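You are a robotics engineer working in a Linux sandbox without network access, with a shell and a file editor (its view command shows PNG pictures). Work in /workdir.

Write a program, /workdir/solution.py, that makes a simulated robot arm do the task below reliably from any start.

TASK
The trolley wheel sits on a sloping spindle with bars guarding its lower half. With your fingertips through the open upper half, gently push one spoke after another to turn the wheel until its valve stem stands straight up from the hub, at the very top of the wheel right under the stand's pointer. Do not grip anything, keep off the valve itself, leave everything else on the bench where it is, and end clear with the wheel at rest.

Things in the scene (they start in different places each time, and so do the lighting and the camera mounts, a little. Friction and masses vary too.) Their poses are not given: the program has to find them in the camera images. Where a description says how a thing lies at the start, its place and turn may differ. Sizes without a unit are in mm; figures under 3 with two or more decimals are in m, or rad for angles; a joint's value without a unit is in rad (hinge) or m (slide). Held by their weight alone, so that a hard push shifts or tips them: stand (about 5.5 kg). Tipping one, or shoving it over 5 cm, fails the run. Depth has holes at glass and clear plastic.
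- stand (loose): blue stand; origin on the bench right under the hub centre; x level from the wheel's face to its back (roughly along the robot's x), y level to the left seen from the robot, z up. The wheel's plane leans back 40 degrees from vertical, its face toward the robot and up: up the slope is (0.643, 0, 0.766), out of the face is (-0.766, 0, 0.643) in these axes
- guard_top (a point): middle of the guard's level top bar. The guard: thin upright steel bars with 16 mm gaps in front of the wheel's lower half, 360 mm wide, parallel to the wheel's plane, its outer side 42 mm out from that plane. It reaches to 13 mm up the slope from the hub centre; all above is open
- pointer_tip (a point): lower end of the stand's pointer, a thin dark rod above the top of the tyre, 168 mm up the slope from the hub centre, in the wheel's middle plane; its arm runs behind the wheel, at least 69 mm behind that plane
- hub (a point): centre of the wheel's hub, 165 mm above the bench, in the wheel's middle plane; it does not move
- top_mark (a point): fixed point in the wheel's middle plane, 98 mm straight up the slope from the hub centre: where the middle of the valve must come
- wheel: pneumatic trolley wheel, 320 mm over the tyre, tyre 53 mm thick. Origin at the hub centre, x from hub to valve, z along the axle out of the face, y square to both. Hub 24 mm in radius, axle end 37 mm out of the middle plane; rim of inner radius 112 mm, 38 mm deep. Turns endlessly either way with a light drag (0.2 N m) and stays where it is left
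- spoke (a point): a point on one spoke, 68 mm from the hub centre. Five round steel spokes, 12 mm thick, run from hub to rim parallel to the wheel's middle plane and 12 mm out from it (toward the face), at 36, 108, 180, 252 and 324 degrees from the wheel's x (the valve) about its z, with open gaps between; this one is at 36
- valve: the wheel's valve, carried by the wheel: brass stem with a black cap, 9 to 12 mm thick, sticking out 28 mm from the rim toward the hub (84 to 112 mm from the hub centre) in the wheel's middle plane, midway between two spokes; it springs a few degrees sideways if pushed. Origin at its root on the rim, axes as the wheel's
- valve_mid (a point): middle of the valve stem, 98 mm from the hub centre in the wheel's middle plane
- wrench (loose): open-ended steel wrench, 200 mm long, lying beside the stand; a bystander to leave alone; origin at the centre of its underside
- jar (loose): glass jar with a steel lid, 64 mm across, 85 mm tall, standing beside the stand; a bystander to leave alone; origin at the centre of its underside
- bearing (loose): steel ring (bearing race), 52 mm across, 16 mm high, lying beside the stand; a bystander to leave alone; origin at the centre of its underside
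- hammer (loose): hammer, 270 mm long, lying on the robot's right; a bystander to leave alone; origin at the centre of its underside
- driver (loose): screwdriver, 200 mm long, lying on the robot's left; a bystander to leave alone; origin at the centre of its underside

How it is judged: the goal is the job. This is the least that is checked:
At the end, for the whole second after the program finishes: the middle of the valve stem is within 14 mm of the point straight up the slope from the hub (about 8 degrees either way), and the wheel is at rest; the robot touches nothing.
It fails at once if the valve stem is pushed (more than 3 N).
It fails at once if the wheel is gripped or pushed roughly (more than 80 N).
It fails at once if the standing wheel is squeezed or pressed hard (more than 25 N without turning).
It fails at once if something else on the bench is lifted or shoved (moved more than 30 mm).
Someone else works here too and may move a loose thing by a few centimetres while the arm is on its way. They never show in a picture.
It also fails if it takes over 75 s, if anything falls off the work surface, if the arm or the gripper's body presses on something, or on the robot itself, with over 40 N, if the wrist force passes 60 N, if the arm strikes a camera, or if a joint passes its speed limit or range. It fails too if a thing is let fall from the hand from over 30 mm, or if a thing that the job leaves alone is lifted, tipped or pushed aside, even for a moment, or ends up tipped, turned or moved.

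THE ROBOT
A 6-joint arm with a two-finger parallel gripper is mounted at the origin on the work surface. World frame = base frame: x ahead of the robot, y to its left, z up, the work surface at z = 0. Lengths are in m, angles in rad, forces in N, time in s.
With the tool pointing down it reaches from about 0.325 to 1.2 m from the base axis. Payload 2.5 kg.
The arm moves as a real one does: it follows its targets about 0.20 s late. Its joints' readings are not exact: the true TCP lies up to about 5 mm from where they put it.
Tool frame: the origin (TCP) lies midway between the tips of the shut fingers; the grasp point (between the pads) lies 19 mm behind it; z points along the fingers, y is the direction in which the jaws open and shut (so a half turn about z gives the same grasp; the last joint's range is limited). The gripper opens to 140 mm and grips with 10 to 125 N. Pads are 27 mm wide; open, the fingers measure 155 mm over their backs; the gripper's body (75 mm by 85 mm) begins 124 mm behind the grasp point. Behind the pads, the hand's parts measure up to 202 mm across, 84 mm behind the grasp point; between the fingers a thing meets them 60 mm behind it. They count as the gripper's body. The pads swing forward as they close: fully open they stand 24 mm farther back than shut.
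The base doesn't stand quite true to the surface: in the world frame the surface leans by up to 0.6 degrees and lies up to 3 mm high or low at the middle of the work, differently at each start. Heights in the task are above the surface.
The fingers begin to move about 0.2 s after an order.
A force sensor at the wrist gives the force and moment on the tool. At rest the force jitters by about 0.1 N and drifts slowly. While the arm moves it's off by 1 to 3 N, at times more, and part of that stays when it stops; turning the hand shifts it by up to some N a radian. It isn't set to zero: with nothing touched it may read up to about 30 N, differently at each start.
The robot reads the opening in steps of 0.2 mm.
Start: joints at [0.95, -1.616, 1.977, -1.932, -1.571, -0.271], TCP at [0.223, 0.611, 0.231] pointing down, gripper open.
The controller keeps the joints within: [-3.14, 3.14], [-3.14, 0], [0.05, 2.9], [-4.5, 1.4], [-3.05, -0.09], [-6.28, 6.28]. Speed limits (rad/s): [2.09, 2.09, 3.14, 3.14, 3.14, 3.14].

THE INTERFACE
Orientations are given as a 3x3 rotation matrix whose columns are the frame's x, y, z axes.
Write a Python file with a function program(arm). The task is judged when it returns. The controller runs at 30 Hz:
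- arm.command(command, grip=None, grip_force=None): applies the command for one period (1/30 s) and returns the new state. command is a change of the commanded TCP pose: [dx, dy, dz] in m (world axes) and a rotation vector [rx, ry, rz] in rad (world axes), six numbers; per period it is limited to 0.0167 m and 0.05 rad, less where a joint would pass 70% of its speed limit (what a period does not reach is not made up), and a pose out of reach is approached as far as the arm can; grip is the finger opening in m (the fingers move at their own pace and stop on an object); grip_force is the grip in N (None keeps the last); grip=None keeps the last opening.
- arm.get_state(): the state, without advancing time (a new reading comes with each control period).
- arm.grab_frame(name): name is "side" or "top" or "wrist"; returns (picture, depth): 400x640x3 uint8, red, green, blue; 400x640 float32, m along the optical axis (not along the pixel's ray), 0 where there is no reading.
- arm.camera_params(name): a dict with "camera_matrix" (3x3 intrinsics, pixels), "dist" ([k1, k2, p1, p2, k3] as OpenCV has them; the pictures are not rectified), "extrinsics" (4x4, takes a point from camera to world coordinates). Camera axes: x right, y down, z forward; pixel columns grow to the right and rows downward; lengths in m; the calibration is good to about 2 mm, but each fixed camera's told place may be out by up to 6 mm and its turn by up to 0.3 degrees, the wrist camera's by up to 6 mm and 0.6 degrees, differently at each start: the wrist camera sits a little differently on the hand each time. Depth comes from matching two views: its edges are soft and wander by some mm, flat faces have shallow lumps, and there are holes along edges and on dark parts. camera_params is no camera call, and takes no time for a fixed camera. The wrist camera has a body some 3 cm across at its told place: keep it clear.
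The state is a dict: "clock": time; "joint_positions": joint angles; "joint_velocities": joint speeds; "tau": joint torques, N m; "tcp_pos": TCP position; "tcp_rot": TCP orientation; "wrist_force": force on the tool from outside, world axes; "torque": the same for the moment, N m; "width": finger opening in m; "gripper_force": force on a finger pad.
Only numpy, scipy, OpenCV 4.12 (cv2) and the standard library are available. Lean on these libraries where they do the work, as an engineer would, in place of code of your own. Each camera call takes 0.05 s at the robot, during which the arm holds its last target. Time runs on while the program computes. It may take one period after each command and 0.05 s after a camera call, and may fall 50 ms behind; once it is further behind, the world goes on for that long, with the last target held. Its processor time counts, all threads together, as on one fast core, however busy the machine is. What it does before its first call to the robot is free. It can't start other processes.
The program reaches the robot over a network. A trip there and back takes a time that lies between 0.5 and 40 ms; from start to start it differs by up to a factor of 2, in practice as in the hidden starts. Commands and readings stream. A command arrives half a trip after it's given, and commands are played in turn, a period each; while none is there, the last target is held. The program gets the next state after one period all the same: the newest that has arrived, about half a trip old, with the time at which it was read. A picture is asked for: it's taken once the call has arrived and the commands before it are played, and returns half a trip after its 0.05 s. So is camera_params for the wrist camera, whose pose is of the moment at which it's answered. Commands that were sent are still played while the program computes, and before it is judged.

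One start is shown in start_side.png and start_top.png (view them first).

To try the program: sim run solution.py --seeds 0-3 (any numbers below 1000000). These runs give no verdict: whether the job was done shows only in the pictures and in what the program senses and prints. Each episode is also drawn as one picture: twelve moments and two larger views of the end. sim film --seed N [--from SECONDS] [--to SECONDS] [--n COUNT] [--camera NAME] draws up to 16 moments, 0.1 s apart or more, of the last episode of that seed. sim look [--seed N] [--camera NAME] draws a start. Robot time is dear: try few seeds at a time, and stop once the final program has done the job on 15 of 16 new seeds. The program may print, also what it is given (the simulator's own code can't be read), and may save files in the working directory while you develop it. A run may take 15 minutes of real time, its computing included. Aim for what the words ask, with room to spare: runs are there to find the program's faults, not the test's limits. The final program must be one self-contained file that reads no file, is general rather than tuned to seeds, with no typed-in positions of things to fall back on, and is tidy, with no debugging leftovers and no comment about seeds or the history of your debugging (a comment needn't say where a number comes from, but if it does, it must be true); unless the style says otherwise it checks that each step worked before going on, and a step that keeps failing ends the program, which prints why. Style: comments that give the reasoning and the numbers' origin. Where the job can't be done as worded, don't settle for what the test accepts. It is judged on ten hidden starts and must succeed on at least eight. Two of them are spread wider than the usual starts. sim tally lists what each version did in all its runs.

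View /workdir/start_side.png

View /workdir/start_top.png

```bash
cd /workdir; ls -la; sim --help; nproc; python3 -c "import matplotlib; print('mpl')"
```

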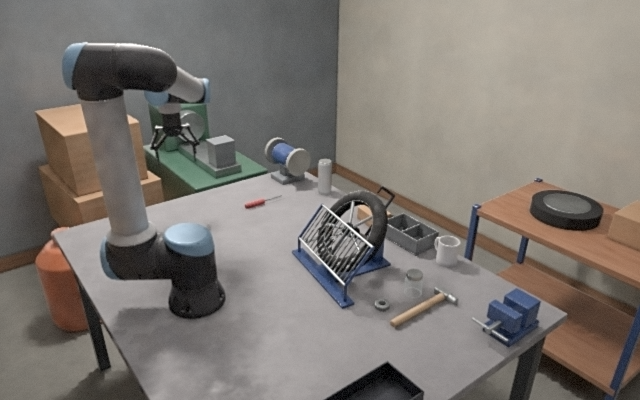

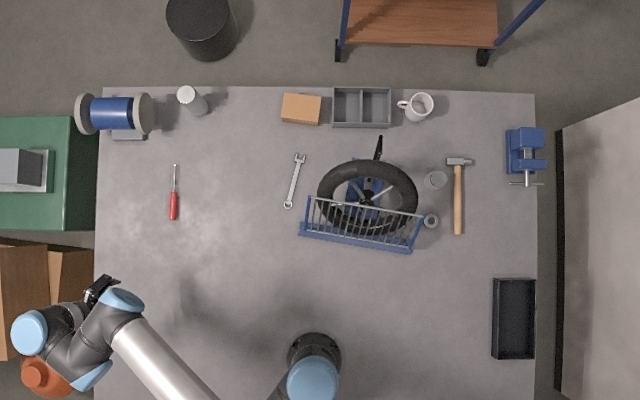

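```text
total 692
drwxr-xr-x  3 agent agent   4096 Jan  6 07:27 .
drwxr-xr-x 23 root  root    4096 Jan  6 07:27 ..
drwxr-xr-x  2 agent agent   4096 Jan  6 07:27 pics
-rw-r--r--  1 agent agent 353924 Jan  1  1970 start_side.png
-rw-r--r--  1 agent agent 337392 Jan  1  1970 start_top.png
usage: sim [-h] {run,look,film,tally} ...

positional arguments:
  {run,look,film,tally}

options:
  -h, --help            show this help message and exit
4
Traceback (most recent call last):
  File "<string>", line 1, in <module>
    import matplotlib; print('mpl')
    ^^^^^^^^^^^^^^^^^
ModuleNotFoundError: No module named 'matplotlib'
```

```bash
cd /workdir; sim run --help; sim look --help; sim film --help; sim tally --help; sim look --seed 1 --camera wrist; ls pics
```

```text
usage: sim run [-h] [--seeds SEEDS] [--film] program

positional arguments:
  program

options:
  -h, --help     show this help message and exit
  --seeds SEEDS
  --film
usage: sim look [-h] [--seed SEED] [--camera CAMERA]

options:
  -h, --help       show this help message and exit
  --seed SEED
  --camera CAMERA
usage: sim film [-h] [--seed SEED] [--from START] [--to STOP] [--n N]
                [--camera CAMERA]

options:
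  -h, --help       show this help message and exit
  --seed SEED
  --from START
  --to STOP
  --n N
  --camera CAMERA
usage: sim tally [-h] [program]

positional arguments:
  program

options:
  -h, --help  show this help message and exit
picture: /workdir/pics/look_1.png
look_1.png
```

View /workdir/pics/look_1.png

```bash
cd /workdir; mkdir -p d; cat > p0.py <<'E'
import numpy as np, cv2, pickle, time
def program(arm):
    s=arm.get_state(); print(s)
    out={'s':s}
    for n in ['top','side','wrist']:
        im,d=arm.grab_frame(n); c=arm.camera_params(n); out[n]=(im,d,c); print(n,c)
    k=int(abs(out['top'][2]['extrinsics'][0,3])*1e6)%10000
    print(k)
    pickle.dump(out,open(f'/workdir/d/s_{k}.pkl','wb'))
E
sim run p0.py --seeds 0-3; ls d
```

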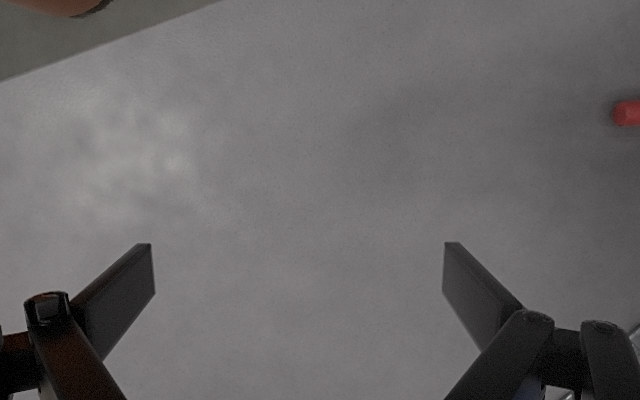

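```text
seed 0: ran (1.48 s)
  peaks (forces smoothed over 0.04 s; joint_speed as a share of its limit): {'wrist_N': 0.03, 'joint_speed': 0.0}
  printed:
    {'clock': 0.0, 'joint_positions': array([ 0.94998671, -1.6163072 ,  1.97742545, -1.9318951 , -1.57080019,
           -0.27103492]), 'joint_velocities': array([ 0.00078155, -0.0002995 , -0.00132645, -0.00035614, -0.00103871,
           -0.00015598]), 'tau': array([ 2.35159718e-02, -4.01049362e+01, -4.47303323e+01, -4.28622237e+00,
           -1.53705727e-02,  9.15266871e-03]), 'tcp_pos': array([0.22276926, 0.61063191, 0.23120088]), 'tcp_rot': array([[ 3.42686152e-01,  9.39449946e-01, -8.18643224e-06],
           [ 9.39449946e-01, -3.42686152e-01, -1.80911091e-05],
           [-1.98010684e-05, -1.49117078e-06, -1.00000000e+00]]), 'wrist_force': array([  5.63571399,  10.94841117, -18.34602411]), 'torque': array([ 0.27021523, -0.33583294, -0.11678849]), 'gripper_force': 0.0, 'width': 0.14007}
    top {'camera_matrix': array([[433.54116176,   0.        , 317.34941775],
           [  0.        , 433.54116176, 203.19663127],
           [  0.        ,   0.        ,   1.        ]]), 'dist': array([-0.10751293,  0.        ,  0.        ,  0.        ,  0.        ]), 'extrinsics': array([[-0.00735332, -0.99719282,  0.07451452,  0.44308685],
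           [-0.99996514,  0.00762756,  0.00339653, -0.03862874],
           [-0.00395536, -0.07448695, -0.99721414,  1.50623846],
           [ 0.        ,  0.        ,  0.        ,  1.        ]])}
    side {'camera_matrix': array([[502.20748271,   0.        , 322.43452871],
           [  0.        , 502.20748271, 209.63104489],
           [  0.        ,   0.        ,   1.        ]]), 'dist': array([0.03080432, 0.        , 0.        , 0.        , 0.        ]), 'extrinsics': array([[ 0.78892152, -0.27473282,  0.54965872, -0.50466905],
           [-0.61447761, -0.35923344,  0.70240202, -1.3717625 ],
           [ 0.00448291, -0.89189305, -0.45222416,  1.04390473],
           [ 0.        ,  0.        ,  0.        ,  1.        ]])}
    wrist {'camera_matrix': array([[436.80279865,   0.        , 310.37427431],
           [  0.        , 436.80279865, 200.23311801],
           [  0.        ,   0.        ,   1.        ]]), 'dist': array([0.02019523, 0.        , 0.        , 0.        , 0.        ]), 'extrinsics': array([[ 9.39630986e-01, -3.32302482e-01, -8.16619323e-02,
             2.53345025e-01],
           [-3.42188729e-01, -9.11994879e-01, -2.26212763e-01,
             6.85035917e-01],
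           [ 6.95798480e-04,  2.40500314e-01, -9.70648811e-01,
             4.55637318e-01],
           [ 0.00000000e+00,  0.00000000e+00,  0.00000000e+00,
             1.00000000e+00]])}
    3086
seed 1: ran (1.48 s)
  peaks (forces smoothed over 0.04 s; joint_speed as a share of its limit): {'wrist_N': 0.05, 'joint_speed': 0.0}
  printed:
    {'clock': 0.0, 'joint_positions': array([ 0.95000279, -1.61629237,  1.97740292, -1.93191109, -1.57079562,
           -0.27099193]), 'joint_velocities': array([-2.14262104e-04,  2.46407313e-04, -1.02704601e-03,  5.01199306e-05,
            1.48176960e-03,  9.42713658e-04]), 'tau': array([-4.19355846e-01, -3.93560388e+01, -4.48857667e+01, -4.30579172e+00,
            2.79874789e-03,  2.13986226e-02]), 'tcp_pos': array([0.22276926, 0.61065205, 0.23120825]), 'tcp_rot': array([[ 3.42711434e-01,  9.39440723e-01,  1.87780845e-06],
           [ 9.39440723e-01, -3.42711434e-01,  3.83650599e-06],
           [ 4.24771639e-06,  4.49275259e-07, -1.00000000e+00]]), 'wrist_force': array([  1.66260477, -10.35432784,  -4.72852798]), 'torque': array([-0.11052197,  0.04155445, -0.12113142]), 'gripper_force': 0.0, 'width': 0.14007}
    top {'camera_matrix': array([[433.54116176,   0.        , 317.34941775],
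           [  0.        , 433.54116176, 203.19663127],
           [  0.        ,   0.        ,   1.        ]]), 'dist': array([-0.10751293,  0.        ,  0.        ,  0.        ,  0.        ]), 'extrinsics': array([[-2.01584161e-02, -9.96997597e-01,  7.47624841e-02,
             4.37952962e-01],
           [-9.99794221e-01,  2.02717249e-02,  7.56972679e-04,
            -1.88363075e-02],
           [-2.27026446e-03, -7.47318402e-02, -9.97201082e-01,
             1.52539522e+00],
           [ 0.00000000e+00,  0.00000000e+00,  0.00000000e+00,
             1.00000000e+00]])}
    side {'camera_matrix': array([[502.20748271,   0.        , 322.43452871],
           [  0.        , 502.20748271, 209.63104489],
           [  0.        ,   0.        ,   1.        ]]), 'dist': array([0.03080432, 0.        , 0.        , 0.        , 0.        ]), 'extrinsics': array([[ 0.77755117, -0.31519023,  0.5441225 , -0.49644022],
           [-0.62810162, -0.34795494,  0.6959998 , -1.35101818],
           [-0.03004223, -0.88293968, -0.46852426,  1.07213239],
           [ 0.        ,  0.        ,  0.        ,  1.        ]])}
    wrist {'camera_matrix': array([[436.80279865,   0.        , 310.37427431],
           [  0.        , 436.80279865, 200.23311801],
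           [  0.        ,   0.        ,   1.        ]]), 'dist': array([0.02019523, 0.        , 0.        , 0.        , 0.        ]), 'extrinsics': array([[ 9.39630878e-01, -3.32302733e-01, -8.16621525e-02,
             2.53348083e-01],
           [-3.42189026e-01, -9.11994764e-01, -2.26212777e-01,
             6.85034485e-01],
           [ 6.95668675e-04,  2.40500403e-01, -9.70648789e-01,
             4.55630990e-01],
           [ 0.00000000e+00,  0.00000000e+00,  0.00000000e+00,
             1.00000000e+00]])}
    7952
seed 2: ran (1.48 s)
  peaks (forces smoothed over 0.04 s; joint_speed as a share of its limit): {'wrist_N': 0.03, 'joint_speed': 0.0}
  printed:
    {'clock': 0.0, 'joint_positions': array([ 0.95002461, -1.61629181,  1.97741345, -1.93189662, -1.5708132 ,
           -0.27097897]), 'joint_velocities': array([-4.24678547e-04, -3.97048911e-04, -3.18545504e-04,  1.21711757e-03,
            1.44660766e-05, -1.29070050e-03]), 'tau': array([ 1.27775791e-01, -4.03332927e+01, -4.46913347e+01, -4.28158449e+00,
           -1.14310781e-02, -1.64561436e-02]), 'tcp_pos': array([0.22275463, 0.61064419, 0.23119928]), 'tcp_rot': array([[ 3.42703114e-01,  9.39443759e-01,  1.31268589e-06],
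           [ 9.39443758e-01, -3.42703113e-01, -2.71750395e-05],
           [-2.50795597e-05,  1.05461652e-05, -1.00000000e+00]]), 'wrist_force': array([ -0.4203256 ,  -4.01397621, -15.7219437 ]), 'torque': array([ 0.13350651,  0.21583123, -0.05781419]), 'gripper_force': 0.0, 'width': 0.14007}
    top {'camera_matrix': array([[433.54116176,   0.        , 317.34941775],
           [  0.        , 433.54116176, 203.19663127],
           [  0.        ,   0.        ,   1.        ]]), 'dist': array([-0.10751293,  0.        ,  0.        ,  0.        ,  0.        ]), 'extrinsics': array([[ 0.01456846, -0.99656525,  0.08151965,  0.43405799],
           [-0.99977366, -0.01578242, -0.0142671 , -0.01333029],
           [ 0.01550468, -0.08129335, -0.99656961,  1.52931103],
           [ 0.        ,  0.        ,  0.        ,  1.        ]])}
    side {'camera_matrix': array([[502.20748271,   0.        , 322.43452871],
           [  0.        , 502.20748271, 209.63104489],
           [  0.        ,   0.        ,   1.        ]]), 'dist': array([0.03080432, 0.        , 0.        , 0.        , 0.        ]), 'extrinsics': array([[ 0.78073764, -0.28439753,  0.55638726, -0.51090517],
           [-0.62481346, -0.36606561,  0.68964057, -1.35515611],
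           [ 0.00754217, -0.8860666 , -0.4634966 ,  1.07305655],
           [ 0.        ,  0.        ,  0.        ,  1.        ]])}
    wrist {'camera_matrix': array([[436.80279865,   0.        , 310.37427431],
           [  0.        , 436.80279865, 200.23311801],
           [  0.        ,   0.        ,   1.        ]]), 'dist': array([0.02019523, 0.        , 0.        , 0.        , 0.        ]), 'extrinsics': array([[ 9.39630940e-01, -3.32302610e-01, -8.16619401e-02,
             2.53353583e-01],
           [-3.42188856e-01, -9.11994816e-01, -2.26212828e-01,
             6.85042386e-01],
           [ 6.95847125e-04,  2.40500378e-01, -9.70648795e-01,
             4.55623344e-01],
           [ 0.00000000e+00,  0.00000000e+00,  0.00000000e+00,
             1.00000000e+00]])}
    4057
seed 3: ran (1.47 s)
  peaks (forces smoothed over 0.04 s; joint_speed as a share of its limit): {'wrist_N': 0.03, 'joint_speed': 0.0}
  printed:
    {'clock': 0.0, 'joint_positions': array([ 0.9500089 , -1.61629472,  1.97739719, -1.93189842, -1.57077378,
           -0.27100038]), 'joint_velocities': array([-0.00052746,  0.00076682,  0.00017239,  0.00024174,  0.00049542,
           -0.00077317]), 'tau': array([ 5.18815940e-01, -4.04822611e+01, -4.46697376e+01, -4.25235317e+00,
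            2.05020670e-02, -3.24840671e-03]), 'tcp_pos': array([0.22275827, 0.6106568 , 0.23121196]), 'tcp_rot': array([[ 3.42697763e-01,  9.39445711e-01, -1.85536331e-05],
           [ 9.39445711e-01, -3.42697763e-01,  1.28117846e-05],
           [ 5.67768755e-06, -2.18207010e-05, -1.00000000e+00]]), 'wrist_force': array([ 5.1424424 , -0.06541679,  0.39285291]), 'torque': array([-0.00266361, -0.06650269, -0.03334039]), 'gripper_force': 0.0, 'width': 0.14007}
    top {'camera_matrix': array([[433.54116176,   0.        , 317.34941775],
           [  0.        , 433.54116176, 203.19663127],
           [  0.        ,   0.        ,   1.        ]]), 'dist': array([-0.10751293,  0.        ,  0.        ,  0.        ,  0.        ]), 'extrinsics': array([[ 0.02348711, -0.99773265,  0.06307068,  0.43459824],
           [-0.99967753, -0.02283006,  0.01111838, -0.02391816],
           [-0.00965326, -0.06331148, -0.99794713,  1.52762591],
           [ 0.        ,  0.        ,  0.        ,  1.        ]])}
    side {'camera_matrix': array([[502.20748271,   0.        , 322.43452871],
           [  0.        , 502.20748271, 209.63104489],
           [  0.        ,   0.        ,   1.        ]]), 'dist': array([0.03080432, 0.        , 0.        , 0.        , 0.        ]), 'extrinsics': array([[ 0.78058434, -0.26745879,  0.56493706, -0.53563641],
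           [-0.62478533, -0.36019274,  0.69275139, -1.34507413],
           [ 0.01820378, -0.89371527, -0.44826514,  1.03250189],
           [ 0.        ,  0.        ,  0.        ,  1.        ]])}
    wrist {'camera_matrix': array([[436.80279865,   0.        , 310.37427431],
           [  0.        , 436.80279865, 200.23311801],
           [  0.        ,   0.        ,   1.        ]]), 'dist': array([0.02019523, 0.        , 0.        , 0.        , 0.        ]), 'extrinsics': array([[ 9.39630990e-01, -3.32302432e-01, -8.16620886e-02,
             2.53347189e-01],
           [-3.42188719e-01, -9.11994849e-01, -2.26212900e-01,
             6.85037545e-01],
           [ 6.95692939e-04,  2.40500497e-01, -9.70648766e-01,
             4.55633571e-01],
           [ 0.00000000e+00,  0.00000000e+00,  0.00000000e+00,
             1.00000000e+00]])}
    4598
4 run
s_3086.pkl
s_4057.pkl
s_4598.pkl
s_7952.pkl
```

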